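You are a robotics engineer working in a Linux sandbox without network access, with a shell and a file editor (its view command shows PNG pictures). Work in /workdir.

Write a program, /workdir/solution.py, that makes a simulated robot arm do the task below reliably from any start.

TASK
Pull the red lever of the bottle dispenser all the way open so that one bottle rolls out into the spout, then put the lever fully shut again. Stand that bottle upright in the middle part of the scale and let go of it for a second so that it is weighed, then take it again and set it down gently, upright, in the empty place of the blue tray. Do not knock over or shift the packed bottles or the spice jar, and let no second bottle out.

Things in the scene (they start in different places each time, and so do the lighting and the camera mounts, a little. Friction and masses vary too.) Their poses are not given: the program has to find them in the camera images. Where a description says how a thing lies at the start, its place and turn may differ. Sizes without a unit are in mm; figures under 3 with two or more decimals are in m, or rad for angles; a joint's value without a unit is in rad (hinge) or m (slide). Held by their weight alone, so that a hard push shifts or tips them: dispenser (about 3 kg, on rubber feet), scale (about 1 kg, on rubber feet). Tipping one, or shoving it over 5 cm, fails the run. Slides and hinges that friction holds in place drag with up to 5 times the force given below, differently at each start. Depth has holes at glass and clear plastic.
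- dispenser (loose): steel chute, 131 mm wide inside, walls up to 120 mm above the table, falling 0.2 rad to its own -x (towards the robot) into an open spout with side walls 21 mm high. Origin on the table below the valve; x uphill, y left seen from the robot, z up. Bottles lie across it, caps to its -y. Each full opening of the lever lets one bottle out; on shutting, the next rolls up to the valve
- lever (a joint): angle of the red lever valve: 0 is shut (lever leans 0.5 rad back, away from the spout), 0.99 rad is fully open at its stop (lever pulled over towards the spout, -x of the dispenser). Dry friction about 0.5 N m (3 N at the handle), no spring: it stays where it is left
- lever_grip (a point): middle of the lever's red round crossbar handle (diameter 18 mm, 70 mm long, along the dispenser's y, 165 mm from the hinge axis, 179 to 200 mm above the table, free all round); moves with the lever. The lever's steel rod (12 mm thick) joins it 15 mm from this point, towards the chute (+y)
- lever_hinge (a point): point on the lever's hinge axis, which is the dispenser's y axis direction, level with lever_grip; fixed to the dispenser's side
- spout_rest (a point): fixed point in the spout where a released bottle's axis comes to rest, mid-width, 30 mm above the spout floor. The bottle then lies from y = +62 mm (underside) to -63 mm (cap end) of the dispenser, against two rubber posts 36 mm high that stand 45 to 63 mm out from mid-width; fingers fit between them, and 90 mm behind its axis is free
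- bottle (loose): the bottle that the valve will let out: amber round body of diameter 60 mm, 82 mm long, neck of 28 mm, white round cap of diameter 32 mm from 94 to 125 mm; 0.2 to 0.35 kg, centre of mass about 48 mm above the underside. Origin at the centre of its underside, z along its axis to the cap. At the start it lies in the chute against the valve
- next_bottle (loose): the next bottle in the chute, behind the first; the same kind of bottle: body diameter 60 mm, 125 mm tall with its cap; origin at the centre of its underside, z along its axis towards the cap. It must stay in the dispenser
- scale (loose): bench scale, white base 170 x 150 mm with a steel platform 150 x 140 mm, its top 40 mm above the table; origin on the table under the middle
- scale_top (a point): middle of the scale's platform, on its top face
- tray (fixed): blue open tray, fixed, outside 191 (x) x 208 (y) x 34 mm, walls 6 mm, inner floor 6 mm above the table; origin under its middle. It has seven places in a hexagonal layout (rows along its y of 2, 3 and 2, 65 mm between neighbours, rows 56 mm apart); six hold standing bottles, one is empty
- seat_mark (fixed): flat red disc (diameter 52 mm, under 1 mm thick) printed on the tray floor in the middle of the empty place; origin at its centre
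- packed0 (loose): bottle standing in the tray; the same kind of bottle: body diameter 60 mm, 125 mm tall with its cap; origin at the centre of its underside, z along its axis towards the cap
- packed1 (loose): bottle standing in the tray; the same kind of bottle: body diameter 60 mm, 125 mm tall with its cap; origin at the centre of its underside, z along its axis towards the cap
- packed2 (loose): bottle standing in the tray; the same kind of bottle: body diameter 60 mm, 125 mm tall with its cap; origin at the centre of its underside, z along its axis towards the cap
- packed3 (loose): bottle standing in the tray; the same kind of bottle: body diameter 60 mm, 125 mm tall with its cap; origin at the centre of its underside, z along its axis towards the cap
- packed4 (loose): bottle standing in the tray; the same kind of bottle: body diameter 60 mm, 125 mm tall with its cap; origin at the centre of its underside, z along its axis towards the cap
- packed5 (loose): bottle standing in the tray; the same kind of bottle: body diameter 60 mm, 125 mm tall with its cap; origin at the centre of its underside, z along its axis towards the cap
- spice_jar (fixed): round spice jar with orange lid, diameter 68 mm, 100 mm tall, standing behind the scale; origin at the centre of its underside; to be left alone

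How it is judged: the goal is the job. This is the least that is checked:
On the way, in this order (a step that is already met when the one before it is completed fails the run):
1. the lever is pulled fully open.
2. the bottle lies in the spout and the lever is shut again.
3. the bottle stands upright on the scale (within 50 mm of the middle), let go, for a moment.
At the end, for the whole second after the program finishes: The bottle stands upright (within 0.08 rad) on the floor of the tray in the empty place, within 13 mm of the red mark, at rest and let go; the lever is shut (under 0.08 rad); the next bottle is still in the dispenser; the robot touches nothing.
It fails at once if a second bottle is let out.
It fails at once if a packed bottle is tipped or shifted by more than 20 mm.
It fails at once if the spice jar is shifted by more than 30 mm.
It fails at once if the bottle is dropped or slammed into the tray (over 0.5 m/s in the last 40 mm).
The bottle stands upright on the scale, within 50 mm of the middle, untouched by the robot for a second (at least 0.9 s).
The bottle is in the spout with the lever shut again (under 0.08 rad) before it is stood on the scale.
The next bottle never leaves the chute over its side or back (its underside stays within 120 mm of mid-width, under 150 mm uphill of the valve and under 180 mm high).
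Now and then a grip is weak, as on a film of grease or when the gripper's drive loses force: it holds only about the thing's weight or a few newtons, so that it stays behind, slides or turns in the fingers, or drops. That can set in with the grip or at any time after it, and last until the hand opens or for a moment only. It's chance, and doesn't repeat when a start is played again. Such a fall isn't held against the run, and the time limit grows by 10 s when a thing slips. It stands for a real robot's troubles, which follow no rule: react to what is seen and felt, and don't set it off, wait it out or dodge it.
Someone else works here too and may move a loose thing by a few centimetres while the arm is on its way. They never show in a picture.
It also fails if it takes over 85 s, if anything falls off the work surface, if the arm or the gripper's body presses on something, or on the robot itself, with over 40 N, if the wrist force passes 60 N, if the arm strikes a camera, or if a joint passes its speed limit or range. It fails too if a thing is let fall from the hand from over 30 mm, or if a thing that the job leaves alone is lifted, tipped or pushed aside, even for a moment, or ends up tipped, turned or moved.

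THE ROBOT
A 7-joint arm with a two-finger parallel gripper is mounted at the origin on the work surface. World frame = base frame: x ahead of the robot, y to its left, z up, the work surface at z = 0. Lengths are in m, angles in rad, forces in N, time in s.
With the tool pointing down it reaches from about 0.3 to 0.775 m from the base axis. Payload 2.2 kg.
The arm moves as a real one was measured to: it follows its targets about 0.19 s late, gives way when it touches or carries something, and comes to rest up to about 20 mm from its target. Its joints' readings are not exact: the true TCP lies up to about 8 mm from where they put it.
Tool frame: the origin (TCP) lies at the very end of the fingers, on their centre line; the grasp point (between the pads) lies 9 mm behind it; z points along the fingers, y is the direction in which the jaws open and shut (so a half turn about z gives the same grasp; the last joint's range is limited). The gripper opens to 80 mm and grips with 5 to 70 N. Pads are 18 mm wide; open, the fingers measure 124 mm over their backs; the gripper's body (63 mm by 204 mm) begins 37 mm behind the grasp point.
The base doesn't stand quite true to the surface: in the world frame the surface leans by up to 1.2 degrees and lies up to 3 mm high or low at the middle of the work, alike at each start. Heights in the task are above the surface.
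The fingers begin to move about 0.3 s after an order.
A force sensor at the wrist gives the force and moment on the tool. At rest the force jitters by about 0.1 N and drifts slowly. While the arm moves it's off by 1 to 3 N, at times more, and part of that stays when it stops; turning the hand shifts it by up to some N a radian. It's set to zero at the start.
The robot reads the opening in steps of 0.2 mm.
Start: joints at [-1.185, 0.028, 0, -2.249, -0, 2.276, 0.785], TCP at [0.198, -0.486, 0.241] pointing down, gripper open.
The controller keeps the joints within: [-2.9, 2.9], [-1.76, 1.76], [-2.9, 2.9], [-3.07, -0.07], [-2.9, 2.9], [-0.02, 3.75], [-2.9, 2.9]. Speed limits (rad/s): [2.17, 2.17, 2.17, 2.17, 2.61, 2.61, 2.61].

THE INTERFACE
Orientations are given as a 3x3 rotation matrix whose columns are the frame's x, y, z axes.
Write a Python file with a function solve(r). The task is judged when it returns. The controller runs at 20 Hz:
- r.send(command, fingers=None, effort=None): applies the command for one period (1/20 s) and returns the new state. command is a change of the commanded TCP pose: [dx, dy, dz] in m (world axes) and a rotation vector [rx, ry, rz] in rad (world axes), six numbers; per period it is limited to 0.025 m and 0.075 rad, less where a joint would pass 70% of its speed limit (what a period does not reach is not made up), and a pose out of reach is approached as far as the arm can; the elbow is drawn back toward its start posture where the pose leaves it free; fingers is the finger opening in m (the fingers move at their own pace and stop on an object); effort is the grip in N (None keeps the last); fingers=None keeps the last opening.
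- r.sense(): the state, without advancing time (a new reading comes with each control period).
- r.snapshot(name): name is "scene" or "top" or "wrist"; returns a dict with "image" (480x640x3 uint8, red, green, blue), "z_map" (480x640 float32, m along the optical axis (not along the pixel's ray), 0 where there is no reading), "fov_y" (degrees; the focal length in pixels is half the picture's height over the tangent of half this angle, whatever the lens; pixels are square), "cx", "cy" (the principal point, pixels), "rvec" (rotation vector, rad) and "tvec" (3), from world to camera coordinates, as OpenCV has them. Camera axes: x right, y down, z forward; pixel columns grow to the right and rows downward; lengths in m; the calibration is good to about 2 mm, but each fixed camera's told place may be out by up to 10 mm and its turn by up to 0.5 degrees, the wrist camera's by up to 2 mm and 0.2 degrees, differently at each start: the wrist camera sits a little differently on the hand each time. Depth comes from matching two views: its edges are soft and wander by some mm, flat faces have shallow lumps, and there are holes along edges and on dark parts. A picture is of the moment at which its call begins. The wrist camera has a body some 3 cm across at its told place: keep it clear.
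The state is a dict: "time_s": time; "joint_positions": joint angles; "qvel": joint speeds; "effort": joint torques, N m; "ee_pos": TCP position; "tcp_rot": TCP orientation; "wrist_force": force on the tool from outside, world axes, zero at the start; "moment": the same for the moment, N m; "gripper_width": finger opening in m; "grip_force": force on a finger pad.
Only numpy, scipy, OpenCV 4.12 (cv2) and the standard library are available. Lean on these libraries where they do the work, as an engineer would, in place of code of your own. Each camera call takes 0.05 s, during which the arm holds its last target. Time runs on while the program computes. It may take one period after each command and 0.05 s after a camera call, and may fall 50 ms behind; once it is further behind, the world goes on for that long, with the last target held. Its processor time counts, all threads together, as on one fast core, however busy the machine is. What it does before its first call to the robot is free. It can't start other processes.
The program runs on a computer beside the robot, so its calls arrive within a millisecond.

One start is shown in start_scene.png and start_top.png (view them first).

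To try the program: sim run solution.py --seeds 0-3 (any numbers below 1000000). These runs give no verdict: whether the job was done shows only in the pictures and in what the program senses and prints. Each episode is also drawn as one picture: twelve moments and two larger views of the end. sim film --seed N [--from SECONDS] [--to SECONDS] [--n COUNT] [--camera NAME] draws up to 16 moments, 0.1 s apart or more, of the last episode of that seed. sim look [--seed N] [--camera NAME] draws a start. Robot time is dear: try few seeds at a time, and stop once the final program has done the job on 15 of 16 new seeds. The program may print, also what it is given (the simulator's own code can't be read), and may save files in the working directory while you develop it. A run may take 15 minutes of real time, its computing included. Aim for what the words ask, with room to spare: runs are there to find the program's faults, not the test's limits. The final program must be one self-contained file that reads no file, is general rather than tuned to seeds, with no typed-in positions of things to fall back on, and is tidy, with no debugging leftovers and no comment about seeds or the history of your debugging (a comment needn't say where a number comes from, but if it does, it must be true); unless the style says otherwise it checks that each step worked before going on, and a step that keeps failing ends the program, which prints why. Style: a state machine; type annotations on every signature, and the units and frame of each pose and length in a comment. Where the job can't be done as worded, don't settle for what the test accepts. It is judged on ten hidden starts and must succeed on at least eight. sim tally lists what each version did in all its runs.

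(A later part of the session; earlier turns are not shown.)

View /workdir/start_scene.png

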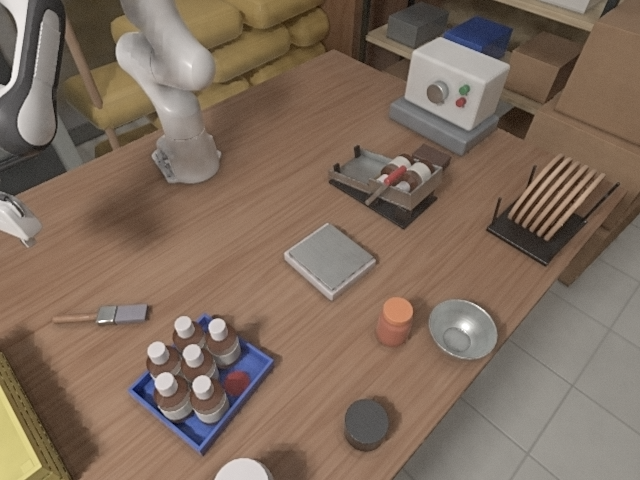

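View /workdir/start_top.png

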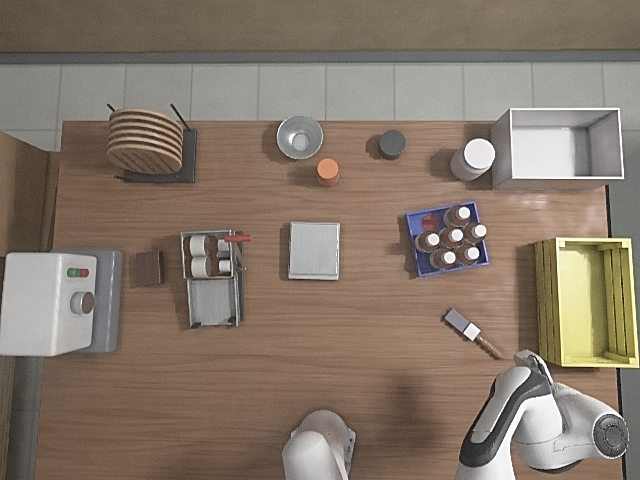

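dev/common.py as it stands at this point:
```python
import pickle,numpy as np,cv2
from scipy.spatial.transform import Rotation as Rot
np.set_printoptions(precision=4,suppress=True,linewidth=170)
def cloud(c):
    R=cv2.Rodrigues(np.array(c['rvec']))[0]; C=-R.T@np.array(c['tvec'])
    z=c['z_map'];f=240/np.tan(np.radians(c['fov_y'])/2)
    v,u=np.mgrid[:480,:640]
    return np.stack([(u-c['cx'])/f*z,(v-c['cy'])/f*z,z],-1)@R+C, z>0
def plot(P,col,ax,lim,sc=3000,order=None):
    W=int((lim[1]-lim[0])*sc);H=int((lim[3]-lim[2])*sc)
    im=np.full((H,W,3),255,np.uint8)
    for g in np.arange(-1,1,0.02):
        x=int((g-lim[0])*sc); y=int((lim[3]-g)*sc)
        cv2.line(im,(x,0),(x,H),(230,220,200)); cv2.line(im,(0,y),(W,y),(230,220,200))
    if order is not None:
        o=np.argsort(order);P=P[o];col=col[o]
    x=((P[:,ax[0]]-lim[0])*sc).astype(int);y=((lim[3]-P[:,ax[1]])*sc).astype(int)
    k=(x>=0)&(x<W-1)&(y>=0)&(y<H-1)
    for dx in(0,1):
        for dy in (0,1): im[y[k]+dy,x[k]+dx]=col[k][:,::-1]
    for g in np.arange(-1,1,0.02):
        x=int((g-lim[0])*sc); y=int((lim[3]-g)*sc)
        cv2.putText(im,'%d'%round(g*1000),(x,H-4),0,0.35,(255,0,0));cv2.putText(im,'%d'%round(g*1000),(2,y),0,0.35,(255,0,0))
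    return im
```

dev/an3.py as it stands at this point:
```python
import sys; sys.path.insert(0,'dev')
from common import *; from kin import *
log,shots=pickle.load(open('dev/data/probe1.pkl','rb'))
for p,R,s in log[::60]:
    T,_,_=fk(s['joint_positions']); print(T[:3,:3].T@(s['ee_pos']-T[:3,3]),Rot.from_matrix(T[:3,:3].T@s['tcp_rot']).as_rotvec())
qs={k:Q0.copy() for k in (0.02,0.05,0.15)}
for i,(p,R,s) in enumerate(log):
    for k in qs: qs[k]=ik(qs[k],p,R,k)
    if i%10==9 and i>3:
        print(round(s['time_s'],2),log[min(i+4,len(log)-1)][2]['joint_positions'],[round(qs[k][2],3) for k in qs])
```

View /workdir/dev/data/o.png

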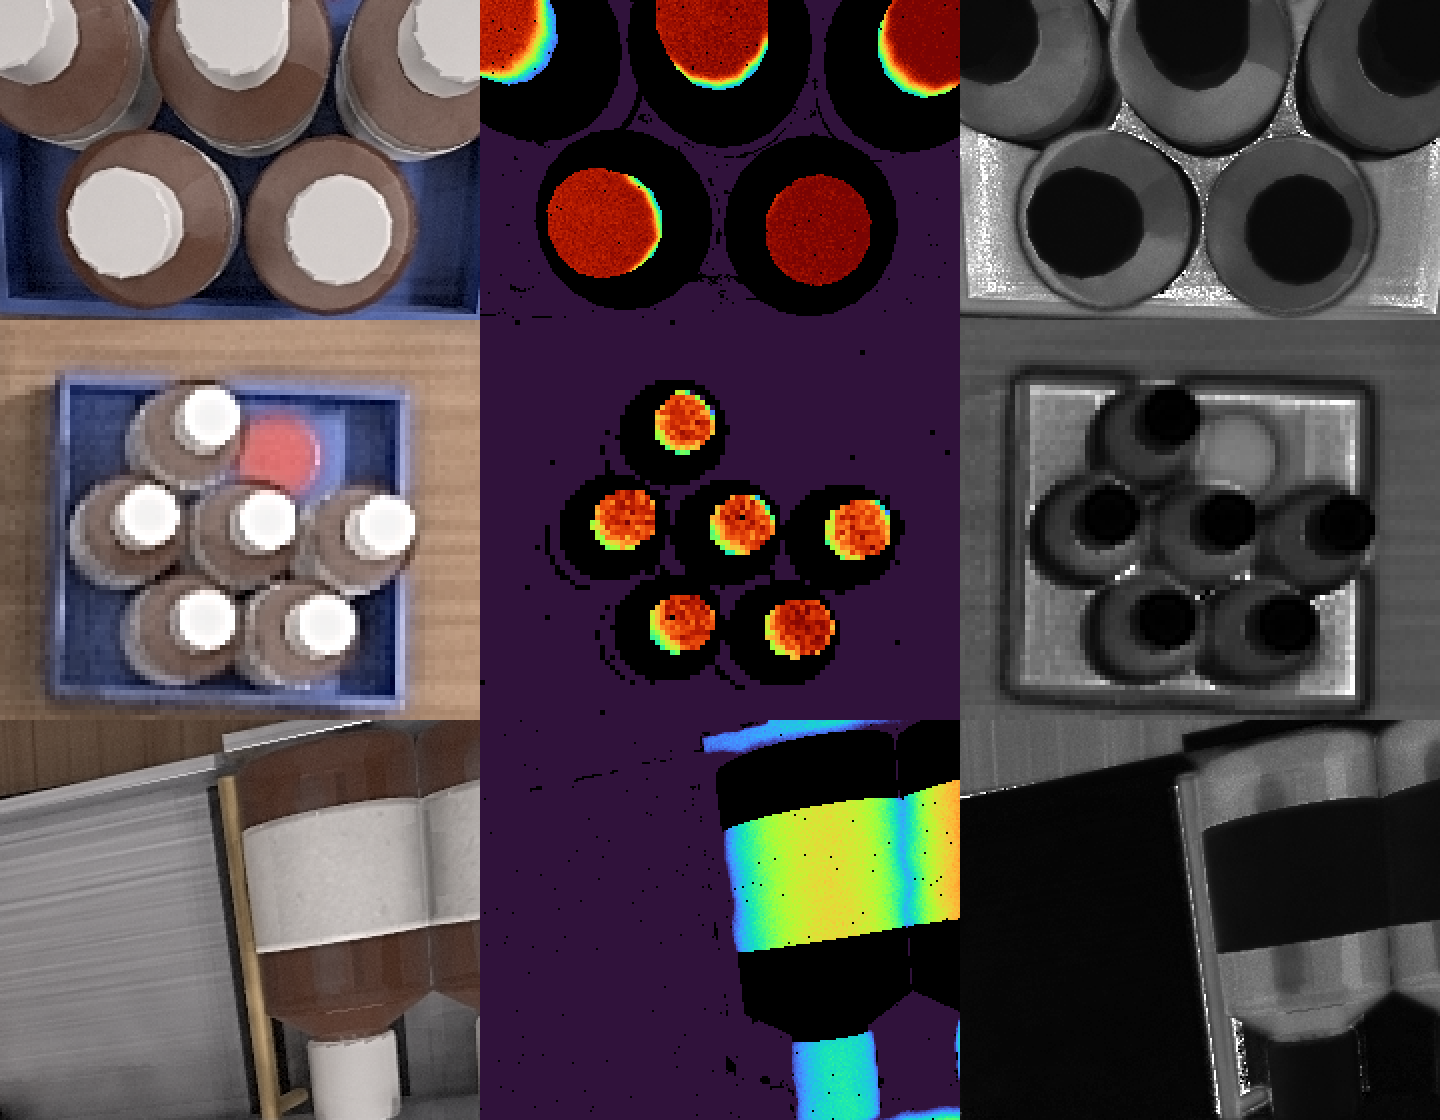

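```bash
cd /workdir; cat > solution.py <<'EOF'
"""Dispense one bottle, weigh it, and stand it in the empty place of the tray.

Units: m, rad, N and s throughout. Frames:
  base   the robot's world frame, in which it reports poses and takes commands.
  table  the base frame levelled on the work surface as the wrist camera last saw it:
         x ahead, y left, z the height above the surface. The job is planned in it.
  tool   origin at the TCP, z along the fingers, y across the jaws, the camera on +x.
"""
from __future__ import annotations

from collections import Counter
from enum import Enum, auto
from typing import Any, Callable, Iterator, NamedTuple

import cv2
import numpy as np
from scipy.ndimage import uniform_filter1d
from scipy.optimize import least_squares
from scipy.spatial import cKDTree
from scipy.spatial.transform import Rotation

cv2.setNumThreads(1)
Array = np.ndarray
UP = np.array([0.0, 0.0, 1.0])

# ---------------------------------------------------------------- the robot
PERIOD = 0.05        # s, one control period
LAG_TICKS = 4        # periods by which the arm follows late
PAD_DEPTH = 0.009    # m, grasp point behind the TCP along tool z
JAWS_OPEN = 0.080    # m
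JOINT_LOW = np.array([-2.9, -1.76, -2.9, -3.07, -2.9, -0.02, -2.9])    # rad
JOINT_HIGH = np.array([2.9, 1.76, 2.9, -0.07, 2.9, 3.75, 2.9])         # rad
JOINT_SPEED = 0.58 * np.array([2.17] * 4 + [2.61] * 3)                 # rad/s, used for pacing
TURN_SPEED = 1.35    # rad/s, fastest turn of the tool
# Modified Denavit-Hartenberg rows: a (m), d (m), alpha (rad).
LINKS = ((0.0, 0.333, 0.0), (0.0, 0.0, -np.pi / 2), (0.0, 0.316, np.pi / 2),
         (0.0825, 0.0, np.pi / 2), (-0.0825, 0.384, -np.pi / 2), (0.0, 0.0, np.pi / 2),
         (0.088, 0.2192, np.pi / 2))
# Spheres that cover fingers, gripper body, camera and wrist: x, y, z, radius (m, tool frame).
HAND = np.array([(0.0, y, z, 0.014) for y in (-0.05, 0.05) for z in (-0.012, -0.035)]
                + [(0.0, y, z, 0.033) for y in (-0.072, -0.036, 0.0, 0.036, 0.072)
                   for z in (-0.075, -0.095)]
                + [(0.070, -0.009, -0.092, 0.025)]
                + [(0.0, 0.0, z, 0.058) for z in (-0.15, -0.19, -0.23, -0.27)])

# ---------------------------------------------------------------- the things
BODY_RADIUS = 0.030      # m
CAP_RADIUS = 0.016       # m
BOTTLE_LENGTH = 0.125    # m; the next four are m along the axis from the underside
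CAP_START = 0.094
LABEL_MIDDLE = 0.041
BODY_GRIP = 0.064
CAP_GRIP = 0.111
BODY_TILT = 0.42         # rad by which the hand leans towards the cap in the body grip
LEVER_RADIUS = 0.165     # m, hinge to handle
LEVER_LEAN = 0.5         # rad back from upright when shut
LEVER_TRAVEL = 0.99      # rad, shut to fully open
HINGE_HEIGHT = 0.035     # m above the surface
HANDLE_RADIUS = 0.009    # m
SPOUT_REST = np.array([-0.123, 0.107, 0.020])   # m from the hinge point, dispenser axes
SCALE_HEIGHT = 0.040     # m, platform above the surface
TRAY_FLOOR = 0.006       # m above the surface
TRAY_PITCH = 0.065       # m between neighbouring places


class StepFailed(Exception):
    """A step did not achieve its aim; the message says why."""


# ================================================================ geometry
class Pose(NamedTuple):
    """A rigid frame given in a parent frame."""
    p: Array    # m, origin
    R: Array    # 3x3, the frame's axes as columns

    def apply(self, points: Array) -> Array:
        """Map points (m) from this frame to the parent frame."""
        return points @ self.R.T + self.p

    def times(self, other: Pose) -> Pose:
        return Pose(self.apply(other.p), self.R @ other.R)

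    def inverse(self) -> Pose:
        return Pose(-self.R.T @ self.p, self.R.T)

    def shifted(self, offset: Array) -> Pose:
        """The same frame moved by offset (m, parent axes)."""
        return Pose(self.p + offset, self.R)

    def at_height(self, z: float) -> Pose:
        """The same frame with its origin at height z (m, parent frame)."""
        return Pose(np.array([self.p[0], self.p[1], z]), self.R)


class Bottle(NamedTuple):
    """Where a bottle is, in the table frame unless said otherwise."""
    base: Array    # m, centre of the underside
    axis: Array    # unit vector towards the cap

    def point(self, along: float) -> Array:
        """The point of the axis that lies `along` m from the underside."""
        return self.base + along * self.axis

    def mapped(self, frame: Pose) -> Bottle:
        """The bottle, given in `frame`, expressed in that frame's parent."""
        return Bottle(frame.apply(self.base), frame.R @ self.axis)


def norm(vector: Array) -> float:
    return float(np.linalg.norm(vector))


def unit(vector: Array) -> Array:
    return vector / norm(vector)


def heading(yaw: float) -> Array:
    """Level unit vector at `yaw` rad from x."""
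    return np.array([np.cos(yaw), np.sin(yaw), 0.0])


def rotation(rotvec: Array) -> Array:
    """Rotation matrix of a rotation vector (rad)."""
    return cv2.Rodrigues(np.asarray(rotvec, float))[0]


def swing(start: Array, end: Array) -> Array:
    """The smallest rotation that takes unit vector `start` to `end`."""
    return Rotation.align_vectors([end], [start])[0].as_matrix()


def pose_error(goal: Pose, pose: Pose) -> Array:
    """Shift (m) and rotation vector (rad), in parent axes, that take `pose` to `goal`."""
    return np.r_[goal.p - pose.p, Rotation.from_matrix(goal.R @ pose.R.T).as_rotvec()]


def displaced(pose: Pose, twist: Array) -> Pose:
    """`pose` moved by a shift (m) and a rotation vector (rad) in parent axes."""
    return Pose(pose.p + twist[:3], rotation(twist[3:]) @ pose.R)


def tool_down(yaw: float) -> Array:
    """Tool orientation pointing down, with the camera's side at `yaw` rad (table frame)."""
    side = heading(yaw)
    return np.column_stack([side, np.cross(-UP, side), -UP])


def body_grip(bottle: Bottle, side: Array) -> Pose:
    """TCP pose (m, the bottle's parent frame) that holds the bottle's body from `side`.

    The hand leans towards the cap, with the camera towards the underside: of the two
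    equal grasps, that is the one in which the last joint can stand the bottle up.
    """
    side = unit(side - bottle.axis * (side @ bottle.axis))
    z = -np.cos(BODY_TILT) * side - np.sin(BODY_TILT) * bottle.axis
    x = np.sin(BODY_TILT) * side - np.cos(BODY_TILT) * bottle.axis
    tcp = bottle.point(BODY_GRIP) + (PAD_DEPTH - 0.002) * z
    return Pose(tcp, np.column_stack([x, np.cross(z, x), z]))


class Dispenser(NamedTuple):
    """The dispenser's place in the table frame."""
    hinge: Array    # m, point of the hinge axis level with the handle's middle
    yaw: float      # rad, direction of uphill

    @property
    def frame(self) -> Pose:
        return Pose(self.hinge, rotation(self.yaw * UP))

    def handle(self, angle: float) -> Array:
        """Middle of the handle (m, table frame) with the lever `angle` rad open."""
        lean = LEVER_LEAN - angle
        return self.hinge + LEVER_RADIUS * (np.sin(lean) * heading(self.yaw) + np.cos(lean) * UP)

    def angle_at(self, point: Array) -> float:
        """Lever angle (rad) at which the handle is as far uphill as `point` (m, table frame)."""
        uphill = (point - self.hinge) @ heading(self.yaw)
        return float(LEVER_LEAN - np.arcsin(np.clip(uphill / LEVER_RADIUS, -1.0, 1.0)))

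    def outline(self) -> Array:
        """Points (m, table frame) on top of the spout, the chute and the shut lever."""
        x, y = np.mgrid[-0.165:0.116:0.01, 0.035:0.18:0.01].reshape(2, -1)
        z = np.where(x < -0.03, 0.03, 0.09)
        tip = self.frame.inverse().apply(self.handle(0.0)) + HANDLE_RADIUS * UP
        rod = np.linspace(0.0, 1.0, 18)[:, None] * tip + [0.0, 0.009, 0.0]
        bar = tip + np.linspace(-0.035, 0.035, 8)[:, None] * [0.0, 1.0, 0.0]
        return self.frame.apply(np.vstack([np.column_stack([x, y, z]), rod, bar]))


# ================================================================ arm model
def forward(joints: Array) -> tuple[Pose, Array]:
    """TCP pose (m, base frame) and 6x7 Jacobian for joint angles in rad."""
    frame, frames = np.eye(4), []
    for (a, d, alpha), angle in zip(LINKS, joints):
        ca, sa, c, s = np.cos(alpha), np.sin(alpha), np.cos(angle), np.sin(angle)
        frame = frame @ np.array([[c, -s, 0.0, a], [s * ca, c * ca, -sa, -d * sa],
                                  [s * sa, c * sa, ca, d * ca], [0.0, 0.0, 0.0, 1.0]])
        frames.append(frame[:3])
    axes, origins = np.array(frames)[:, :, 2], np.array(frames)[:, :, 3]
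    tcp = Pose(frame[:3, 3], frame[:3, :3] @ rotation(-np.pi / 4 * UP))
    return tcp, np.vstack([np.cross(axes, tcp.p - origins).T, axes.T])


def step_joints(joints: Array, goal: Pose, elbow_pull: float) -> Array:
    """One damped inverse-kinematics step towards `goal` (m, base frame), as joint angles."""
    pose, jacobian = forward(joints)
    inverse = jacobian.T @ np.linalg.inv(jacobian @ jacobian.T + 1e-4 * np.eye(6))
    pull = -elbow_pull * joints[2] * np.eye(7)[2]
    step = pull + inverse @ (pose_error(goal, pose) - jacobian @ pull)
    return joints + step / max(1.0, np.abs(step).max() / 0.5)


def solve_joints(goal: Pose) -> Array | None:
    """Elbow-up joint angles (rad) for `goal` (m, base frame); None if near or past a limit."""
    bearing = np.arctan2(goal.p[1], goal.p[0])
    sideways = goal.R[:, 2] @ heading(bearing + np.pi / 2)
    joints = np.array([bearing, 0.4, 0.0, -2.1, 1.8 * sideways, 2.3, 0.0])
    spin = forward(joints)[0].R.T @ goal.R[:, 0]
    joints[6] = np.arctan2(spin[1], spin[0])
    for _ in range(14):
        joints = step_joints(joints, goal, 0.5)
    joints[6] = (joints[6] + np.pi) % (2 * np.pi) - np.pi
    reached = norm(pose_error(goal, forward(joints)[0])) < 0.02
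    free = np.all((joints > JOINT_LOW + 0.12) & (joints < JOINT_HIGH - 0.12))
    return joints if reached and free and joints[3] < -0.7 else None


def plan_path(start: Pose, joints: Array, goals: list[Pose], speed: float) -> list[Pose]:
    """TCP poses (m, base frame), one a period, through `goals` at up to `speed` m/s.

    The TCP runs straight from goal to goal with the corners rounded. A large turn follows
    the joints' own shortest way, which keeps them off their limits.
    """
    poses, times = [start], [0.0]
    for goal in goals:
        origin, first = poses[-1], joints
        twist = pose_error(goal, origin)
        last = solve_joints(goal) if norm(twist[3:]) > 0.6 else None
        count = int(max(norm(twist[:3]) / 0.03, norm(twist[3:]) / 0.1)) + 1
        for share in np.arange(1, count + 1) / count:
            pose = displaced(origin, share * twist)
            if last is not None and share < 1.0:
                pose = Pose(pose.p, forward(first + share * (last - first))[0].R)
            step, before = pose_error(pose, poses[-1]), joints
            joints = step_joints(step_joints(joints, pose, 0.03), pose, 0.03)
            joint_time = np.max(np.abs(joints - before) / JOINT_SPEED)
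            times.append(times[-1] + max(norm(step[:3]) / speed, norm(step[3:]) / TURN_SPEED,
                                         joint_time, 1e-3))
            poses.append(pose)
    turns = Rotation.from_matrix([pose.R for pose in poses]).as_quat()
    turns[1:] *= np.cumprod(np.sign(np.sum(turns[1:] * turns[:-1], axis=1)))[:, None]
    columns = np.column_stack([[pose.p for pose in poses], turns]).T
    ramp = 1 if speed < 0.06 else 2 if speed < 0.16 else 4
    ticks = np.arange(1 - ramp, np.ceil(times[-1] / PERIOD) + ramp + 1) * PERIOD
    rows = np.column_stack([np.interp(ticks, times, column) for column in columns])
    rows = uniform_filter1d(rows, 2 * ramp + 1, axis=0, mode="nearest")
    return [Pose(p, R) for p, R in zip(rows[:, :3], Rotation.from_quat(rows[:, 3:]).as_matrix())]


class Arm:
    """Moves the TCP in the table frame and trims away the arm's standing error."""

    def __init__(self, robot: Any) -> None:
        self.robot = robot
        self.state: dict[str, Any] = robot.sense()
        self.table = Pose(np.zeros(3), np.eye(3))        # m, table frame in the base frame
        self.watch: Callable[[], None] | None = None     # called after every period
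        self._sent = self._measured()                    # m, base frame: commanded pose
        self._wanted = [self._sent] * (LAG_TICKS + 1)    # m, base frame: recent set points
        self._trim = np.zeros(6)                         # m and rad, base axes
        self._jaws = (JAWS_OPEN, 40.0)                   # m, N

    def _measured(self) -> Pose:
        return Pose(np.array(self.state["ee_pos"]), np.array(self.state["tcp_rot"]))

    @property
    def pose(self) -> Pose:
        """Measured TCP pose (m, table frame)."""
        return self.table.inverse().times(self._measured())

    @property
    def target(self) -> Pose:
        """Present set point (m, table frame)."""
        return self.table.inverse().times(self._wanted[-1])

    @property
    def force(self) -> Array:
        """Force on the tool (N, table axes)."""
        return self.table.R.T @ np.array(self.state["wrist_force"])

    @property
    def width(self) -> float:
        """Opening of the jaws (m)."""
        return float(self.state["gripper_width"])

    @property
    def time(self) -> float:
        return float(self.state["time_s"])

    def can_reach(self, goal: Pose) -> bool:
        """Whether the joints can take the TCP to `goal` (m, table frame)."""
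        return solve_joints(self.table.times(goal)) is not None

    def _send(self, wanted: Pose, trim: bool) -> None:
        """Run one period with set point `wanted` (m, base frame)."""
        self._wanted = self._wanted[1:] + [wanted]
        travel = pose_error(wanted, self._wanted[0]) / (LAG_TICKS * PERIOD)
        if trim and norm(travel[:3]) < 0.09 and norm(travel[3:]) < 0.15:
            self._trim += 0.12 * pose_error(self._wanted[0], self._measured())
        step = pose_error(displaced(wanted, self._trim), self._sent)
        step /= max(1.0, norm(step[:3]) / 0.0245, norm(step[3:]) / 0.074)
        self._sent = displaced(self._sent, step)
        self.state = self.robot.send(step, fingers=self._jaws[0], effort=self._jaws[1])
        if self.watch:
            self.watch()

    def tick(self, goal: Pose, trim: bool = True) -> None:
        """Run one period with set point `goal` (m, table frame)."""
        self._send(self.table.times(goal), trim)

    def move(self, *goals: Pose, speed: float = 0.4,
             until: Callable[[], bool] | None = None) -> bool:
        """Go through `goals` (m, table frame). True if `until` stopped the arm on the way."""
        path = plan_path(self._wanted[-1], np.array(self.state["joint_positions"]),
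                         [self.table.times(goal) for goal in goals], speed)
        for pose in path + (path[-1:] * LAG_TICKS if until else []):
            self._send(pose, True)
            if until and until():
                self._wanted = [self._measured()] * (LAG_TICKS + 1)
                return True
        return False

    def wait(self, seconds: float, trim: bool = False) -> None:
        for _ in range(round(seconds / PERIOD)):
            self._send(self._wanted[-1], trim)

    def settle(self, tolerance: float = 0.003, timeout: float = 1.0) -> None:
        """Wait until the TCP is still and within `tolerance` m of the set point."""
        for _ in range(round(timeout / PERIOD)):
            before = self._measured()
            self._send(self._wanted[-1], True)
            error = pose_error(self._wanted[-1], self._measured())
            still = norm(self._measured().p - before.p) < tolerance / 4
            if still and norm(error[:3]) < tolerance and norm(error[3:]) < 8 * tolerance:
                return

    def order_jaws(self, width: float, effort: float = 40.0) -> None:
        """Have the jaws go to `width` m, with up to `effort` N, while the arm carries on."""
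        self._jaws = (width, effort)

    def await_jaws(self) -> None:
        """Wait until the jaws have arrived or have stopped on something."""
        widths = [self.width]
        while len(widths) < 40 and abs(self.width - self._jaws[0]) > 0.001:
            self.wait(PERIOD)
            widths.append(self.width)
            if len(widths) > 9 and np.ptp(widths[-3:]) < 0.0003:
                return

    def bump(self, direction: Array, limit: float) -> Callable[[], bool]:
        """A test for the force along `direction` (table axes) having risen by `limit` N."""
        start = self.force @ direction
        return lambda: self.force @ direction - start > limit


# ================================================================ perception
class View:
    """One picture as colour masks and a point (m, table frame) for each pixel."""

    def __init__(self, shot: dict[str, Any], table: Pose, relevel: bool,
                 offset: Array = np.zeros(3)) -> None:
        """`table` is the expected table frame (m, base frame); `offset` (m) moves the camera."""
        depth = np.asarray(shot["z_map"], np.float32)
        rows, cols = depth.shape
        self.focal = rows / 2 / np.tan(np.radians(shot["fov_y"]) / 2)    # pixels
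        self.depth, self.valid = depth, depth > 0
        self._rays = np.ones((rows, cols, 3), np.float32)
        self._rays[..., 0] = (np.arange(cols) - shot["cx"]) / self.focal
        self._rays[..., 1] = ((np.arange(rows) - shot["cy"]) / self.focal)[:, None]
        local = self._rays * depth[..., None]
        camera = Pose(np.ravel(shot["tvec"]), rotation(shot["rvec"])).inverse().shifted(offset)
        if relevel:
            table = fit_table(camera.apply(local[::8, ::8][self.valid[::8, ::8]]), table)
        self.table = table                                # m, base frame
        self.camera = table.inverse().times(camera)       # m, table frame
        self.points = cv2.transform(local, np.column_stack([self.camera.R, self.camera.p]))
        self.height = self.points[..., 2]
        hue, saturation, value = cv2.split(cv2.cvtColor(shot["image"], cv2.COLOR_RGB2HSV))
        self.white = self.valid & (saturation < 65) & (value > 70)
        self.red = ((hue < 6) | (hue > 168)) & (saturation > 105) & (value > 25)
        self.blue = (hue > 100) & (hue < 130) & (saturation > 90) & (value > 25)

    def between(self, low: float, high: float) -> Array:
        """Mask of the pixels from `low` to `high` m above the surface."""
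        return self.valid & (self.height > low) & (self.height < high)

    def around(self, centre: Array, radius: float) -> Array:
        """Mask of the pixels within `radius` m of the vertical through `centre` (table frame)."""
        x, y = self.points[..., 0] - np.float32(centre[0]), self.points[..., 1] - np.float32(centre[1])
        return self.valid & (x * x + y * y < radius ** 2)

    def on_level(self, pixels: tuple[Array, Array], z: float) -> Array:
        """Where the pixels' rays meet the level z: x and y (m, table frame)."""
        rays = self._rays[pixels] @ self.camera.R.T
        return (self.camera.p + rays * ((z - self.camera.p[2]) / rays[:, 2:]))[:, :2]

    def blobs(self, mask: Array, least_area: float) -> Iterator[tuple[Array, Array]]:
        """Pixel indices of each patch of `mask` that covers `least_area` m^2, largest first."""
        _, labels, stats, _ = cv2.connectedComponentsWithStats(mask.astype(np.uint8), connectivity=4)
        for index in 1 + np.argsort(-stats[1:, cv2.CC_STAT_AREA]):
            left, top, wide, tall, count = stats[index]
            if count < 12:
                return
            rows, cols = np.nonzero(labels[top:top + tall, left:left + wide] == index)
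            pixels = (rows + top, cols + left)
            if count * (np.median(self.depth[pixels]) / self.focal) ** 2 >= least_area:
                yield pixels


def fit_table(points: Array, expected: Pose) -> Pose:
    """Table frame from points (m, base frame); `expected` if too little surface shows."""
    heights = expected.inverse().apply(points)[:, 2]
    design = np.column_stack([points[:, :2], np.ones(len(points))])
    for band in (0.022, 0.010, 0.005, 0.003, 0.003):
        inside = np.abs(heights) < band
        if inside.sum() < 500:
            return expected
        plane = np.linalg.lstsq(design[inside], points[inside, 2], rcond=None)[0]
        heights = points[:, 2] - design @ plane
    if np.linalg.eigvalsh(np.cov(points[inside, :2].T))[0] < 0.03 ** 2:
        return expected
    return Pose(plane[2] * UP, swing(UP, unit(np.array([-plane[0], -plane[1], 1.0]))))


def find_handle(view: View) -> tuple[Array, float] | None:
    """Middle of the red handle (m, table frame) and the dispenser's yaw (rad)."""
    for pixels in view.blobs(view.red & view.between(0.155, 0.225), 3e-4):
        z = float(np.percentile(view.height[pixels], 85)) - HANDLE_RADIUS
        outline = view.on_level(pixels, z).astype(np.float32)
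        middle, sides, _ = cv2.minAreaRect(outline)
        if 0.05 < max(sides) < 0.09 and min(sides) < 0.03:
            along = np.linalg.eigh(np.cov(outline.T))[1][:, 1]
            return np.array([*middle, z]), float(np.arctan(-along[0] / along[1]))
    return None


def find_caps(view: View, low: float, high: float) -> Array:
    """Centres (m, table frame) of the whole, level cap tops from `low` to `high` m up."""
    caps = []
    for pixels in view.blobs(view.white & view.between(low - 0.01, high + 0.01), 3e-4):
        heights = view.height[pixels]
        pixel_size = float(np.median(view.depth[pixels])) / view.focal
        top = float(np.median(heights[heights > np.percentile(heights, 80) - 0.004]))
        flat = heights > top - 0.002 - pixel_size
        disc = view.on_level((pixels[0][flat], pixels[1][flat]), top)
        radii = 2 * np.sqrt(np.abs(np.linalg.eigvalsh(np.cov(disc.T))))
        if low < top < high and np.all(np.abs(radii - CAP_RADIUS) < 0.0012 + pixel_size):
            hull = cv2.moments(cv2.convexHull((1000 * disc).astype(np.float32)))
            caps.append([hull["m10"] / hull["m00"] / 1000, hull["m01"] / hull["m00"] / 1000, top])
    return np.array(caps).reshape(-1, 3)


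def find_mark(view: View) -> Array | None:
    """Centre (m, table frame) of the red disc on the blue tray's floor."""
    tray = view.points[view.blue & view.between(-0.005, 0.045)]
    if len(tray) < 100:
        return None
    floor = view.red & view.between(-0.006, 0.02) & view.around(np.median(tray, axis=0), 0.18)
    for pixels in view.blobs(floor, 2e-4):
        centre, radius = cv2.minEnclosingCircle(view.on_level(pixels, TRAY_FLOOR).astype(np.float32))
        if radius < 0.032:
            return np.array([*centre, TRAY_FLOOR])
    return None


def find_scale(views: list[View], near: Array | None = None) -> Array | None:
    """Middle of the scale's platform (m, table frame); it may be partly hidden."""
    cell, corner, shape = 0.004, np.array([0.2, -0.6]), (175, 300)    # m, m (table frame), cells
    votes = np.zeros(shape, np.float32)
    for view in views:
        points = view.points[view.between(-0.01, SCALE_HEIGHT + 0.006)]
        cells = np.rint((points[:, :2] - corner) / cell).astype(int)
        inside = np.all((cells >= 0) & (cells < shape), axis=1)
        sign = np.where(points[inside, 2] > SCALE_HEIGHT - 0.006, 1.0, -1.0)
        votes += np.bincount(np.ravel_multi_index(cells[inside].T, shape), sign, votes.size).reshape(shape)
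    votes = np.sign(votes)
    x, y = cell * np.mgrid[-30:31, -30:31]
    score = np.full(shape, -1.0, np.float32)
    for yaw in np.arange(12) * np.pi / 24:
        reach = np.maximum(np.abs(x * np.cos(yaw) + y * np.sin(yaw)), np.abs(y * np.cos(yaw) - x * np.sin(yaw)))
        platform, rim = reach < 0.0725, (reach >= 0.0725) & (reach < 0.088)
        kernel = (platform.astype(np.float32) - rim) / (platform | rim).sum()
        score = np.maximum(score, cv2.filter2D(votes, -1, kernel, borderType=cv2.BORDER_CONSTANT))
    places = corner + cell * np.moveaxis(np.indices(shape), 0, -1)
    if near is not None:
        score[np.linalg.norm(places - near[:2], axis=-1) > 0.1] = -1.0
    if score.max() < 0.45:
        return None
    return np.array([*places[score > score.max() - 0.02].mean(axis=0), SCALE_HEIGHT])


def axial(points: Array, bottle: Bottle) -> tuple[Array, Array]:
    """Each point's distance (m) along the bottle's axis from the underside, and from the axis."""
    along = (points - bottle.base) @ bottle.axis
    return along, np.linalg.norm(points - bottle.base - along[:, None] * bottle.axis, axis=1)


def fit_bottle(points: Array, radii: Array | float, guess: Bottle) -> tuple[Bottle, float]:
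    """Move `guess` across its axis until the points (m) lie `radii` from it; also the misfit (m)."""
    across = np.linalg.svd(guess.axis[None])[2][1:]

    def moved(x: Array) -> Bottle:
        axis = unit(guess.axis + x[2:] @ across)
        return Bottle(guess.point(LABEL_MIDDLE) + x[:2] @ across - LABEL_MIDDLE * axis, axis)

    fit = least_squares(lambda x: axial(points, moved(x))[1] - radii, np.zeros(4), loss="soft_l1",
                        f_scale=0.001, x_scale=[0.001, 0.001, 0.03, 0.03], max_nfev=15)
    return moved(fit.x), float(np.percentile(np.abs(fit.fun), 75))


def thinned(points: Array, count: int) -> Array:
    return points[::max(1, len(points) // count)].astype(float)


def find_lying(view: View, near: Array, radius: float, highest: float = 0.11) -> Bottle | None:
    """The bottle that lies within `radius` m of `near` (table frame), by its label and its cap."""
    smooth = cv2.blur(view.height, (3, 3))
    slope = cv2.morphologyEx(smooth, cv2.MORPH_GRADIENT, np.ones((3, 3), np.uint8))
    white = view.white & view.around(near, radius + 0.09) & view.between(0.025, highest + 0.02)
    gentle = slope < 0.002 + 3 * view.depth / view.focal
    nearby = thinned(view.points[white], 20000)
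    for pixels in view.blobs(white & gentle, 5e-4):
        label = thinned(view.points[pixels], 300)
        middle, top = label.mean(axis=0), np.percentile(label[:, 2], 95)
        if norm((middle - near)[:2]) > radius or top > highest or np.ptp(label, axis=0).max() > 0.08:
            continue
        x, y, z = (label - middle).T
        bend = np.linalg.lstsq(np.column_stack([x * x, x * y, y * y, x, y, x ** 0]), z, rcond=None)[0]
        axis = np.r_[np.linalg.eigh([[2 * bend[0], bend[1]], [bend[1], 2 * bend[2]]])[1][:, 1], 0.0]
        centre = np.array([middle[0], middle[1], top - BODY_RADIUS])
        body, misfit = fit_bottle(label, BODY_RADIUS, Bottle(centre - LABEL_MIDDLE * axis, axis))
        ends = np.percentile(axial(label, body)[0], [2, 98])
        if misfit > 0.0012 or not 0.025 < np.ptp(ends) < 0.046:
            continue
        options = []
        for axis in (body.axis, -body.axis):
            option = Bottle(body.point(ends.mean()) - LABEL_MIDDLE * axis, axis)
            along, across = axial(nearby, option)
            on_cap = (along > CAP_START) & (along < BOTTLE_LENGTH - 0.005) & (across < CAP_RADIUS + 0.006)
            options.append((nearby[on_cap & (nearby[:, 2] > option.point(CAP_GRIP)[2])], option))
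        cap, body = max(options, key=lambda option: len(option[0]))
        if len(cap) >= 15:
            cap = thinned(cap, 150)
            radii = np.r_[np.full(len(label), BODY_RADIUS), np.full(len(cap), CAP_RADIUS)]
            return fit_bottle(np.vstack([label, cap]), radii, body)[0]
    return None


def match_shift(known: Array, seen: Array, limit: float) -> Array | None:
    """Mean level shift (m) from `known` points to the `seen` ones within `limit` m of them."""
    if len(seen) == 0:
        return None
    distances, nearest = cKDTree(known[:, :2]).query(seen[:, :2])
    shifts = (seen - known[nearest])[distances < limit]
    return np.r_[np.median(shifts[:, :2], axis=0), 0.0] if len(shifts) else None


class Obstacles:
    """Things to keep the hand away from, taken as solid from their tops down."""

    def __init__(self, tops: Array) -> None:
        """`tops` are points (m, table frame) on the things."""
        cells = np.rint(tops / [0.01, 0.01, 0.005]).astype(int)
        columns = np.vstack([cells - [0, 0, down] for down in range(0, 48, 3)])
        columns = columns[columns[:, 2] > 0]
        _, first = np.unique(columns @ [1 << 20, 1 << 10, 1], return_index=True)
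        self._tree = cKDTree(columns[first] * [0.01, 0.01, 0.005], balanced_tree=False)

    def clearance(self, poses: list[Pose], spheres: Array = HAND) -> Array:
        """Gap (m, up to about 0.05) that the spheres leave at each TCP pose (m, table frame)."""
        centres = np.array([pose.apply(spheres[:, :3]) for pose in poses])
        gaps = self._tree.query(centres, distance_upper_bound=0.11)[0] - spheres[:, 3]
        return np.minimum(gaps.min(axis=1), 0.05)


# ================================================================ the job
class State(Enum):
    SURVEY = auto()
    TAKE_LEVER = auto()
    OPEN_LEVER = auto()
    SHUT_LEVER = auto()
    PICK_BODY = auto()
    STAND_ON_SCALE = auto()
    PICK_CAP = auto()
    SEAT_IN_TRAY = auto()
    DONE = auto()


class Job:
    """The state machine. Each step checks its own result and names the next state."""

    def __init__(self, robot: Any) -> None:
        self.robot = robot
        self.arm = Arm(robot)
        self.offsets = {"top": np.zeros(3), "scene": np.zeros(3)}

    def run(self) -> None:
        state = State.SURVEY
        while state is not State.DONE:
            print(f"{self.arm.time:5.1f} s  {state.name}")
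            try:
                state = getattr(self, state.name.lower())()
            except StepFailed as why:
                print("failed", why)
                return

    def look(self, relevel: bool = True) -> View:
        view = View(self.robot.snapshot("wrist"), self.arm.table, relevel)
        self.arm.table = view.table
        self.arm.state = self.robot.sense()
        return view

    def watch_from(self, name: str) -> View:
        return View(self.robot.snapshot(name), Pose(np.zeros(3), np.eye(3)), True, self.offsets[name])

    def survey(self) -> State:
        arm = self.arm
        mount = arm.pose.inverse().times(self.look(False).camera)
        self.look()
        top = self.watch_from("top")
        mark = find_mark(top)
        R = tool_down(0.0)
        R = swing(R @ mount.R[:, 2], -UP) @ R
        arm.move(Pose(mark + 0.40 * UP - R @ mount.p, R))
        arm.settle(0.01)
        view = self.look()
        self.mark = find_mark(view)
        caps = find_caps(view, 0.12, 0.142)
        self.packed = caps
        print("mark", mark, self.mark, "\n", caps - self.mark)
        shift = match_shift(find_caps(top, 0.12, 0.142), caps, 0.03)
        self.offsets["top"] = shift
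        scene = self.watch_from("scene")
        self.offsets["scene"] = match_shift(find_caps(scene, 0.12, 0.142), caps, 0.03)
        handle, yaw = find_handle(top)
        self.scale = find_scale([top]) + shift
        print(self.offsets, handle, yaw, self.scale)
        self.dispenser = self.dispenser_from(handle + shift, yaw)
        tops = top.points[::2, ::2][top.between(0.02, 0.22)[::2, ::2]] + shift
        tops = tops[(np.linalg.norm(tops[:, :2] - self.scale[:2], axis=1) < 0.45) & (np.linalg.norm(tops[:, :2] - self.scale[:2], axis=1) > 0.125) & (tops[:, 0] > 0.2)]
        own = cKDTree(self.dispenser.outline()[:, :2]).query(tops[:, :2], distance_upper_bound=0.03)[0] < 1
        ring = np.array([BODY_RADIUS * heading(a) - 0.04 * UP for a in np.arange(16) * np.pi / 8])
        self.clutter = np.vstack([tops[~own], (caps[:, None] + ring).reshape(-1, 3)])
        return State.TAKE_LEVER

    def dispenser_from(self, handle: Array, yaw: float) -> Dispenser:
        return Dispenser(handle - Dispenser(np.zeros(3), yaw).handle(0.0), yaw)

    def lever_pose(self, angle: float) -> Pose:
        d = self.dispenser
        return Pose(d.handle(angle) + d.frame.R @ [0.0, -0.010, -0.012], tool_down(d.yaw + np.pi / 2))

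    def take_lever(self) -> State:
        arm = self.arm
        arm.order_jaws(0.06)
        arm.move(self.lever_pose(0.0).shifted(0.09 * UP))
        arm.settle(0.006)
        for _ in range(3):
            found = find_handle(self.look())
            print("handle", found)
            self.dispenser = self.dispenser_from(*found)
            hover = self.lever_pose(0.0).shifted(0.05 * UP)
            if norm(hover.p - arm.pose.p) < 0.008:
                break
            arm.move(hover, speed=0.15)
            arm.settle(0.003)
        if arm.move(self.lever_pose(0.0), speed=0.08, until=arm.bump(UP, 7.0)):
            raise StepFailed("bump")
        arm.order_jaws(0.022, 60.0)
        arm.settle(0.002)
        print("handle", find_handle(self.look()))
        arm.await_jaws()
        return State.OPEN_LEVER

    def swing_lever(self, start: float, end: float) -> None:
        arm, d = self.arm, self.dispenser
        sign = np.sign(end - start)
        back = sign * heading(d.yaw)
        rest = arm.force @ back
        angle, drags, rate = start, [], 0.0
        for _ in range(160):
            reached = d.angle_at(arm.pose.p) - sign * 0.013
            left = sign * (end - reached)
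            load = arm.force @ back - rest
            if left > 0.06:
                drags.append(load)
            elif load > max(drags[-8:]) + 3.0 or left < -0.03:
                break
            if load > 28:
                raise StepFailed("jam")
            rate = min(rate + 0.08, np.clip(2.2 * (left - 0.04), 0.1, 0.55))
            angle += sign * rate * PERIOD
            goal = self.lever_pose(angle)
            arm.tick(goal.at_height(self.lever_pose(reached + sign * rate * 0.2).p[2]), trim=False)
        print("lever", reached, load, max(drags), angle)
        arm.tick(self.lever_pose(reached - sign * 0.01), trim=False)

    def open_lever(self) -> State:
        self.swing_lever(0.0, LEVER_TRAVEL)
        self.arm.wait(0.3)
        self.look()
        self.watch_from("scene")
        self.arm.wait(0.5)
        self.look()
        return State.SHUT_LEVER

    def shut_lever(self) -> State:
        arm = self.arm
        self.swing_lever(self.dispenser.angle_at(arm.target.p), 0.0)
        arm.order_jaws(JAWS_OPEN)
        arm.wait(0.45)
        arm.move(self.lever_pose(0.0).shifted(0.06 * UP), speed=0.15)
        arm.settle(0.01)
        print("handle", find_handle(self.look()), self.dispenser.handle(0.0))
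        return State.PICK_BODY

    def pick_body(self) -> State:
        arm, d = self.arm, self.dispenser
        axis = -d.frame.R[:, 1]
        bottle = Bottle(d.frame.apply(SPOUT_REST) - 0.062 * axis, axis)
        side = UP - 0.12 * heading(d.yaw)
        grip = body_grip(bottle, side)
        arm.move(grip.at_height(0.25), grip.shifted(0.10 * UP))
        arm.settle(0.008)
        for _ in range(3):
            found = find_lying(self.look(), bottle.point(LABEL_MIDDLE), 0.07)
            print("bottle", found, bottle)
            bottle = found
            grip = body_grip(bottle, side)
            hover = grip.shifted(0.06 * UP)
            if norm(hover.p - arm.pose.p) < 0.008:
                break
            arm.move(hover, speed=0.15)
            arm.settle(0.003)
        if arm.move(grip, speed=0.08, until=arm.bump(UP, 7.0)):
            raise StepFailed("bump")
        arm.settle(0.002)
        self.look(False)
        arm.order_jaws(0.0, 55.0)
        arm.await_jaws()
        self.look(False)
        self.held = bottle.mapped(arm.pose.inverse())
        print("held", self.held, arm.width)
        arm.move(grip.shifted(0.05 * UP), speed=0.12)
        self.look(False)
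        return State.STAND_ON_SCALE

    def stand_pose(self, spot: Array, azimuth: float) -> Pose:
        R = body_grip(Bottle(spot, UP), -heading(azimuth)).R
        R = swing(R @ self.held.axis, UP) @ R
        return Pose(spot - R @ self.held.base, R)

    def stand_on_scale(self) -> State:
        arm = self.arm
        obstacles = Obstacles(np.vstack([self.clutter, self.dispenser.outline()]))
        offsets = [np.zeros(3)] + [0.022 * heading(a) for a in np.arange(8) * np.pi / 4]
        options = [(o, a) for o in offsets for a in np.radians([-90, -75, -60, -45, -35, -25, 25, 35, 45, 60, 75, 90])]
        poses = [self.stand_pose(self.scale + o, a) for o, a in options]
        gaps = obstacles.clearance(poses)
        merit = np.minimum(gaps, 0.035) - [0.4 * norm(o) + 0.003 * abs(a + 0.9) for o, a in options]
        best = next(i for i in np.argsort(-merit) if arm.can_reach(poses[i]) and arm.can_reach(poses[i].at_height(0.26)))
        offset, azimuth = options[best]
        print("stand", options[best], gaps[best])
        stand = poses[best]
        arm.move(arm.target.at_height(0.26), stand.at_height(0.26), stand.shifted(0.05 * UP), speed=0.3)
        arm.settle(0.008)
        self.look(False)
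        views = [self.watch_from("top"), self.watch_from("scene")]
        print("scale", find_scale(views, self.scale), self.scale)
        arm.move(stand.shifted(0.015 * UP), speed=0.08)
        touched = arm.move(stand.shifted(-0.015 * UP), speed=0.02, until=arm.bump(UP, 5.0))
        print("touched", touched, arm.pose.p - stand.p)
        arm.order_jaws(JAWS_OPEN)
        arm.await_jaws()
        self.look(False)
        self.spot = self.scale + offset
        away = arm.target.shifted(0.03 * UP - 0.025 * heading(azimuth))
        arm.move(away, speed=0.12)
        self.look(False)
        arm.move(away.at_height(0.26), speed=0.3)
        return State.PICK_CAP

    def pick_cap(self) -> State:
        arm = self.arm
        inward = self.packed.mean(axis=0) - self.mark
        yaw = np.arctan2(inward[1], inward[0]) if norm(inward[:2]) > 0.03 else 0.0
        yaw = np.clip(yaw, -2.0, 2.4)
        R = tool_down(yaw)
        cap = self.spot + BOTTLE_LENGTH * UP
        arm.order_jaws(0.06)
        arm.move(Pose(cap + 0.09 * UP, R))
        arm.settle(0.008)
        for _ in range(3):
            view = self.look()
            caps = find_caps(view, 0.155, 0.175)
            print("cap", caps, cap, find_scale([view], self.scale))
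            cap = caps[0]
            hover = Pose(cap + 0.025 * UP, R)
            if norm(hover.p - arm.pose.p) < 0.006:
                break
            arm.move(hover, speed=0.15)
            arm.settle(0.002)
        grip = Pose(cap - (BOTTLE_LENGTH - CAP_GRIP + PAD_DEPTH) * UP, R)
        if arm.move(grip, speed=0.08, until=arm.bump(UP, 7.0)):
            raise StepFailed("bump")
        arm.settle(0.001)
        print(find_caps(self.look(False), 0.155, 0.175))
        arm.order_jaws(0.0, 55.0)
        arm.await_jaws()
        print(find_caps(self.look(False), 0.155, 0.175))
        self.held = Bottle(cap - BOTTLE_LENGTH * UP, UP).mapped(arm.pose.inverse())
        print("held", self.held, arm.width)
        return State.SEAT_IN_TRAY

    def seat_in_tray(self) -> State:
        arm = self.arm
        R = arm.target.R
        seat = Pose(self.mark - R @ self.held.base, R)
        arm.move(arm.target.at_height(0.27), seat.at_height(0.27), speed=0.25)
        for lift in (0.135, 0.10, 0.06):
            arm.settle(0.001)
            view = self.look()
            caps = find_caps(view, 0.12, 0.142)
            shift = match_shift(self.packed, caps, 0.02)
            print("shift", shift, len(caps), arm.pose.p - arm.target.p)
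            if shift is not None:
                seat = Pose(self.mark + shift - R @ self.held.base, R)
            arm.move(seat.shifted(lift * UP), speed=0.06)
        arm.move(seat.shifted(0.01 * UP), speed=0.06, until=arm.bump(UP, 5.0))
        touched = arm.move(seat.shifted(-0.012 * UP), speed=0.02, until=arm.bump(UP, 5.0))
        print("touched", touched, arm.pose.p - seat.p)
        arm.order_jaws(0.046)
        arm.await_jaws()
        arm.move(arm.target.shifted(0.04 * UP), speed=0.1)
        arm.move(arm.target.at_height(0.33))
        arm.settle(0.005)
        caps = find_caps(self.look(), 0.12, 0.142)
        shift = match_shift(self.packed, caps, 0.02)
        print(caps - shift - self.mark)
        return State.DONE


def solve(r: Any) -> None:
    Job(r).run()
EOF
cat > dev/mkrec.py <<'EOF'
# builds dev/rec.py = solution.py + a recorder around the robot
import sys
src=open('/workdir/solution.py').read()
src+='''

_solve=solve
def solve(r):
    import pickle,traceback,hashlib
    np.set_printoptions(precision=4,suppress=True,linewidth=170)
    log=[];shots=[]
    class Rec:
        def sense(s): return r.sense()
        def send(s,c,fingers=None,effort=None):
            st=r.send(c,fingers=fingers,effort=effort); log.append((np.array(c),fingers,st,job.arm._wanted[-1].p,job.arm._wanted[-1].R,job.arm._trim.copy())); return st
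        def snapshot(s,n):
            st=r.sense(); c=r.snapshot(n); shots.append((n,st,c,tuple(job.arm.table))); return c
    job=Job(Rec())
    try: job.run()
    except Exception: print(traceback.format_exc())
    finally:
        import time
        name='/workdir/dev/data/run_%d.pkl'%(time.time()*10%1e6)
        pickle.dump((log,shots),open(name,'wb')); print('saved',name)
'''
open('/workdir/dev/rec.py','w').write(src)
EOF
cat > dev/t1.py <<'EOF'
import sys,time; sys.path[:0]=['dev','.']
from common import *; import solution as s
log,shots=pickle.load(open('dev/data/probe1.pkl','rb'))
I=s.Pose(np.zeros(3),np.eye(3))
for t,n,st,c in shots:
    t0=time.process_time(); v=s.View(c,I,True); t1=time.process_time()
    print('==',t,n,'%.3f'%(t1-t0))
    for f in (lambda:s.find_handle(v),lambda:s.find_caps(v,.12,.142),lambda:s.find_mark(v),lambda:s.find_scale([v]),lambda:s.find_lying(v,np.array([.55,.28,0]),.1,.12)):
        t0=time.process_time();o=f();print('  %.3f'%(time.process_time()-t0),o)
for sp in ((.38,.33),(.48,.15),(.43,.26),(.4,.2)):
  for yaw in(-.2,.2):
    ax=-s.heading(yaw+np.pi/2); g=s.body_grip(s.Bottle(np.array([*sp,.055])-.062*ax,ax),s.UP-.12*s.heading(yaw)); print(s.solve_joints(g),s.solve_joints(g.at_height(.25)))
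for az in (-90,-45,-25,25,45,90):
    for x in (.45,.62):
        g=s.body_grip(s.Bottle(np.array([x,0,.04]),s.UP),-s.heading(np.radians(az))); print(az,x,s.solve_joints(g),s.solve_joints(g.at_height(.26)))
EOF
python3 dev/t1.py
```

```text
== start top 0.027
  0.005 (array([0.6268, 0.1755, 0.177 ]), 0.1120970600628766)
  0.009 [[ 0.517  -0.3006  0.1319]
 [ 0.5703 -0.3355  0.1281]
 [ 0.5786 -0.2072  0.1309]
 [ 0.5206 -0.2383  0.1309]
 [ 0.5742 -0.2713  0.1299]
 [ 0.6309 -0.2405  0.1305]]
  0.006 [ 0.6308 -0.3085  0.006 ]
  0.052 [ 0.634 -0.046  0.04 ]
  0.016 None
== start scene 0.015
  0.004 (array([0.6159, 0.1744, 0.1784]), 0.11734204739213709)
  0.007 [[ 0.5691 -0.274   0.13  ]
 [ 0.5659 -0.3379  0.1313]
 [ 0.6263 -0.2447  0.1312]
 [ 0.5128 -0.3052  0.1289]]
  0.006 [ 0.621  -0.3102  0.006 ]
  0.051 [ 0.6267 -0.0467  0.04  ]
  0.015 None
== start wrist 0.008
  0.003 None
  0.003 []
  0.001 None
  0.070 None
  0.007 None
== tray wrist 0.006
  0.003 None
  0.007 [[ 0.5134 -0.2523  0.1307]
 [ 0.5105 -0.3167  0.1307]]
  0.006 None
  0.057 None
  0.007 None
== scale wrist 0.006
  0.003 None
  0.003 []
  0.006 None
  0.057 None
  0.010 None
== disp wrist 0.006
  0.003 None
  0.004 []
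  0.001 None
  0.051 None
  0.015 Bottle(base=array([0.5362, 0.3265, 0.0826]), axis=array([ 0.1351, -0.9908, -0.0113]))
== disp top 0.004
  0.003 (array([0.627 , 0.1755, 0.1773]), 0.09401824711039314)
  0.006 [[ 0.5162 -0.2996  0.1308]
 [ 0.5702 -0.3345  0.1307]
 [ 0.5774 -0.207   0.1292]
 [ 0.5743 -0.272   0.1314]
 [ 0.6311 -0.241   0.131 ]
 [ 0.521  -0.2378  0.1301]]
  0.004 [ 0.631  -0.3088  0.006 ]
  0.039 [ 0.6333 -0.0467  0.04  ]
  0.011 None
== disp scene 0.004
  0.003 (array([0.6157, 0.1752, 0.179 ]), 0.09558602954331723)
  0.005 [[ 0.5654 -0.3376  0.1306]
 [ 0.6252 -0.2449  0.1303]
 [ 0.5679 -0.2745  0.1296]
 [ 0.5134 -0.3052  0.1295]
 [ 0.5732 -0.2118  0.1292]]
  0.004 [ 0.6208 -0.3102  0.006 ]
  0.038 [ 0.63  -0.046  0.04 ]
  0.016 None
== disp2 wrist 0.005
  0.002 None
  0.003 []
  0.001 None
  0.051 None
  0.034 None
== closed wrist 0.005
  0.003 None
  0.003 []
  0.001 None
  0.046 None
  0.037 Bottle(base=array([0.5959, 0.2683, 0.0323]), axis=array([-0.1275, -0.9888, -0.0777]))
== disp3 wrist 0.005
  0.004 (array([0.6306, 0.1633, 0.1792]), 0.1555566608607453)
  0.005 []
  0.001 None
  0.047 [ 0.638 -0.058  0.04 ]
  0.035 Bottle(base=array([0.6168, 0.2581, 0.0349]), axis=array([-0.6126, -0.7797, -0.1296]))
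[ 0.0943  0.504   0.577  -2.5755  0.18    3.3923 -0.233 ] [ 0.7221 -0.1657  0.0001 -2.5896  0.4863  2.793  -0.3167]
[ 0.7402  0.3924  0.0147 -2.3739  1.4062  2.8491 -1.6092] [ 0.666  -0.1361 -0.0007 -2.5033  0.6289  2.5755 -0.8474]
[ 0.3261  0.3915  0.0142 -2.3751  1.3964  2.8436 -1.6131] [ 0.2518 -0.1358 -0.0008 -2.5015  0.6299  2.5684 -0.8606]
[ 0.2618  0.3981  0.0039 -2.3478  1.0568  2.6664 -1.7198] [ 0.1971 -0.0758 -0.002  -2.3913  0.6018  2.3364 -1.2349]
[ 0.5941  0.4024  0.0369 -2.3599  1.6279  2.9577 -1.5781] [ 0.5304 -0.1588 -0.0002 -2.5578  0.5799  2.706  -0.5726]
[ 0.54    0.39    0.0094 -2.3725  1.2561  2.7728 -1.6514] [ 0.4684 -0.1163 -0.0012 -2.4617  0.6305  2.4751 -1.0209]
[ 0.5187  0.3117  0.0216 -2.5001  1.7574  2.9137 -1.7926] [ 0.4348 -0.3197 -0.0001 -2.7099  0.609   2.6623 -0.683 ]
[ 0.4568  0.3012  0.0062 -2.5162  1.3308  2.7577 -1.8179] [ 0.3667 -0.2656 -0.0021 -2.61    0.6296  2.4314 -1.113 ]
-90 0.45 [ 0.364   0.454   0.0054 -2.265  -1.07    1.808   0.3818] [ 0.3927  0.0854  0.0043 -2.318  -1.0046  1.6347  0.1143]
-90 0.62 [ 0.2824  0.7858  0.0027 -1.6676 -1.0916  1.7223  0.1213] [ 0.2971  0.5014  0.0019 -1.7249 -1.0624  1.6058 -0.0748]
-45 0.45 [ 0.2904  0.2507  0.001  -2.6344 -1.9447  2.0991  0.5237] [ 0.2551 -0.2629  0.0025 -2.7374 -1.7078  2.2209  0.0496]
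-45 0.62 [ 0.1791  0.534  -0.0023 -2.125  -1.9199  2.2195  0.288 ] [ 0.1619  0.1823 -0.0004 -2.2105 -1.7223  2.2941 -0.0432]
-25 0.45 [ 0.1839  0.1952 -0.0034 -2.7281 -2.4509  2.1648  0.6343] [ 0.0884 -0.3392 -0.0003 -2.7867 -2.2196  2.5304  0.1931]
-25 0.62 [ 0.1013  0.4861 -0.0109 -2.1942 -2.4231  2.3722  0.4631] [ 0.0513  0.1342 -0.0041 -2.2492 -2.1962  2.5908  0.1291]
25 0.45 [-0.1839  0.1952  0.0034 -2.7281  2.4509  2.1648  0.9365] [-0.0884 -0.3392  0.0003 -2.7867  2.2196  2.5304  1.3777]
25 0.62 [-0.1013  0.4861  0.0109 -2.1942  2.4231  2.3722  1.1077] [-0.0513  0.1342  0.0041 -2.2492  2.1962  2.5908  1.4417]
45 0.45 [-0.2904  0.2507 -0.001  -2.6344  1.9447  2.0991  1.0471] [-0.2551 -0.2629 -0.0025 -2.7374  1.7078  2.2209  1.5212]
45 0.62 [-0.1791  0.534   0.0023 -2.125   1.9199  2.2195  1.2828] [-0.1619  0.1823  0.0004 -2.2105  1.7223  2.2941  1.614 ]
90 0.45 [-0.364   0.454  -0.0054 -2.265   1.07    1.808   1.189 ] [-0.3927  0.0854 -0.0043 -2.318   1.0046  1.6347  1.4565]
90 0.62 [-0.2824  0.7858 -0.0027 -1.6676  1.0916  1.7223  1.4495] [-0.2971  0.5014 -0.0019 -1.7249  1.0624  1.6058  1.6455]
```

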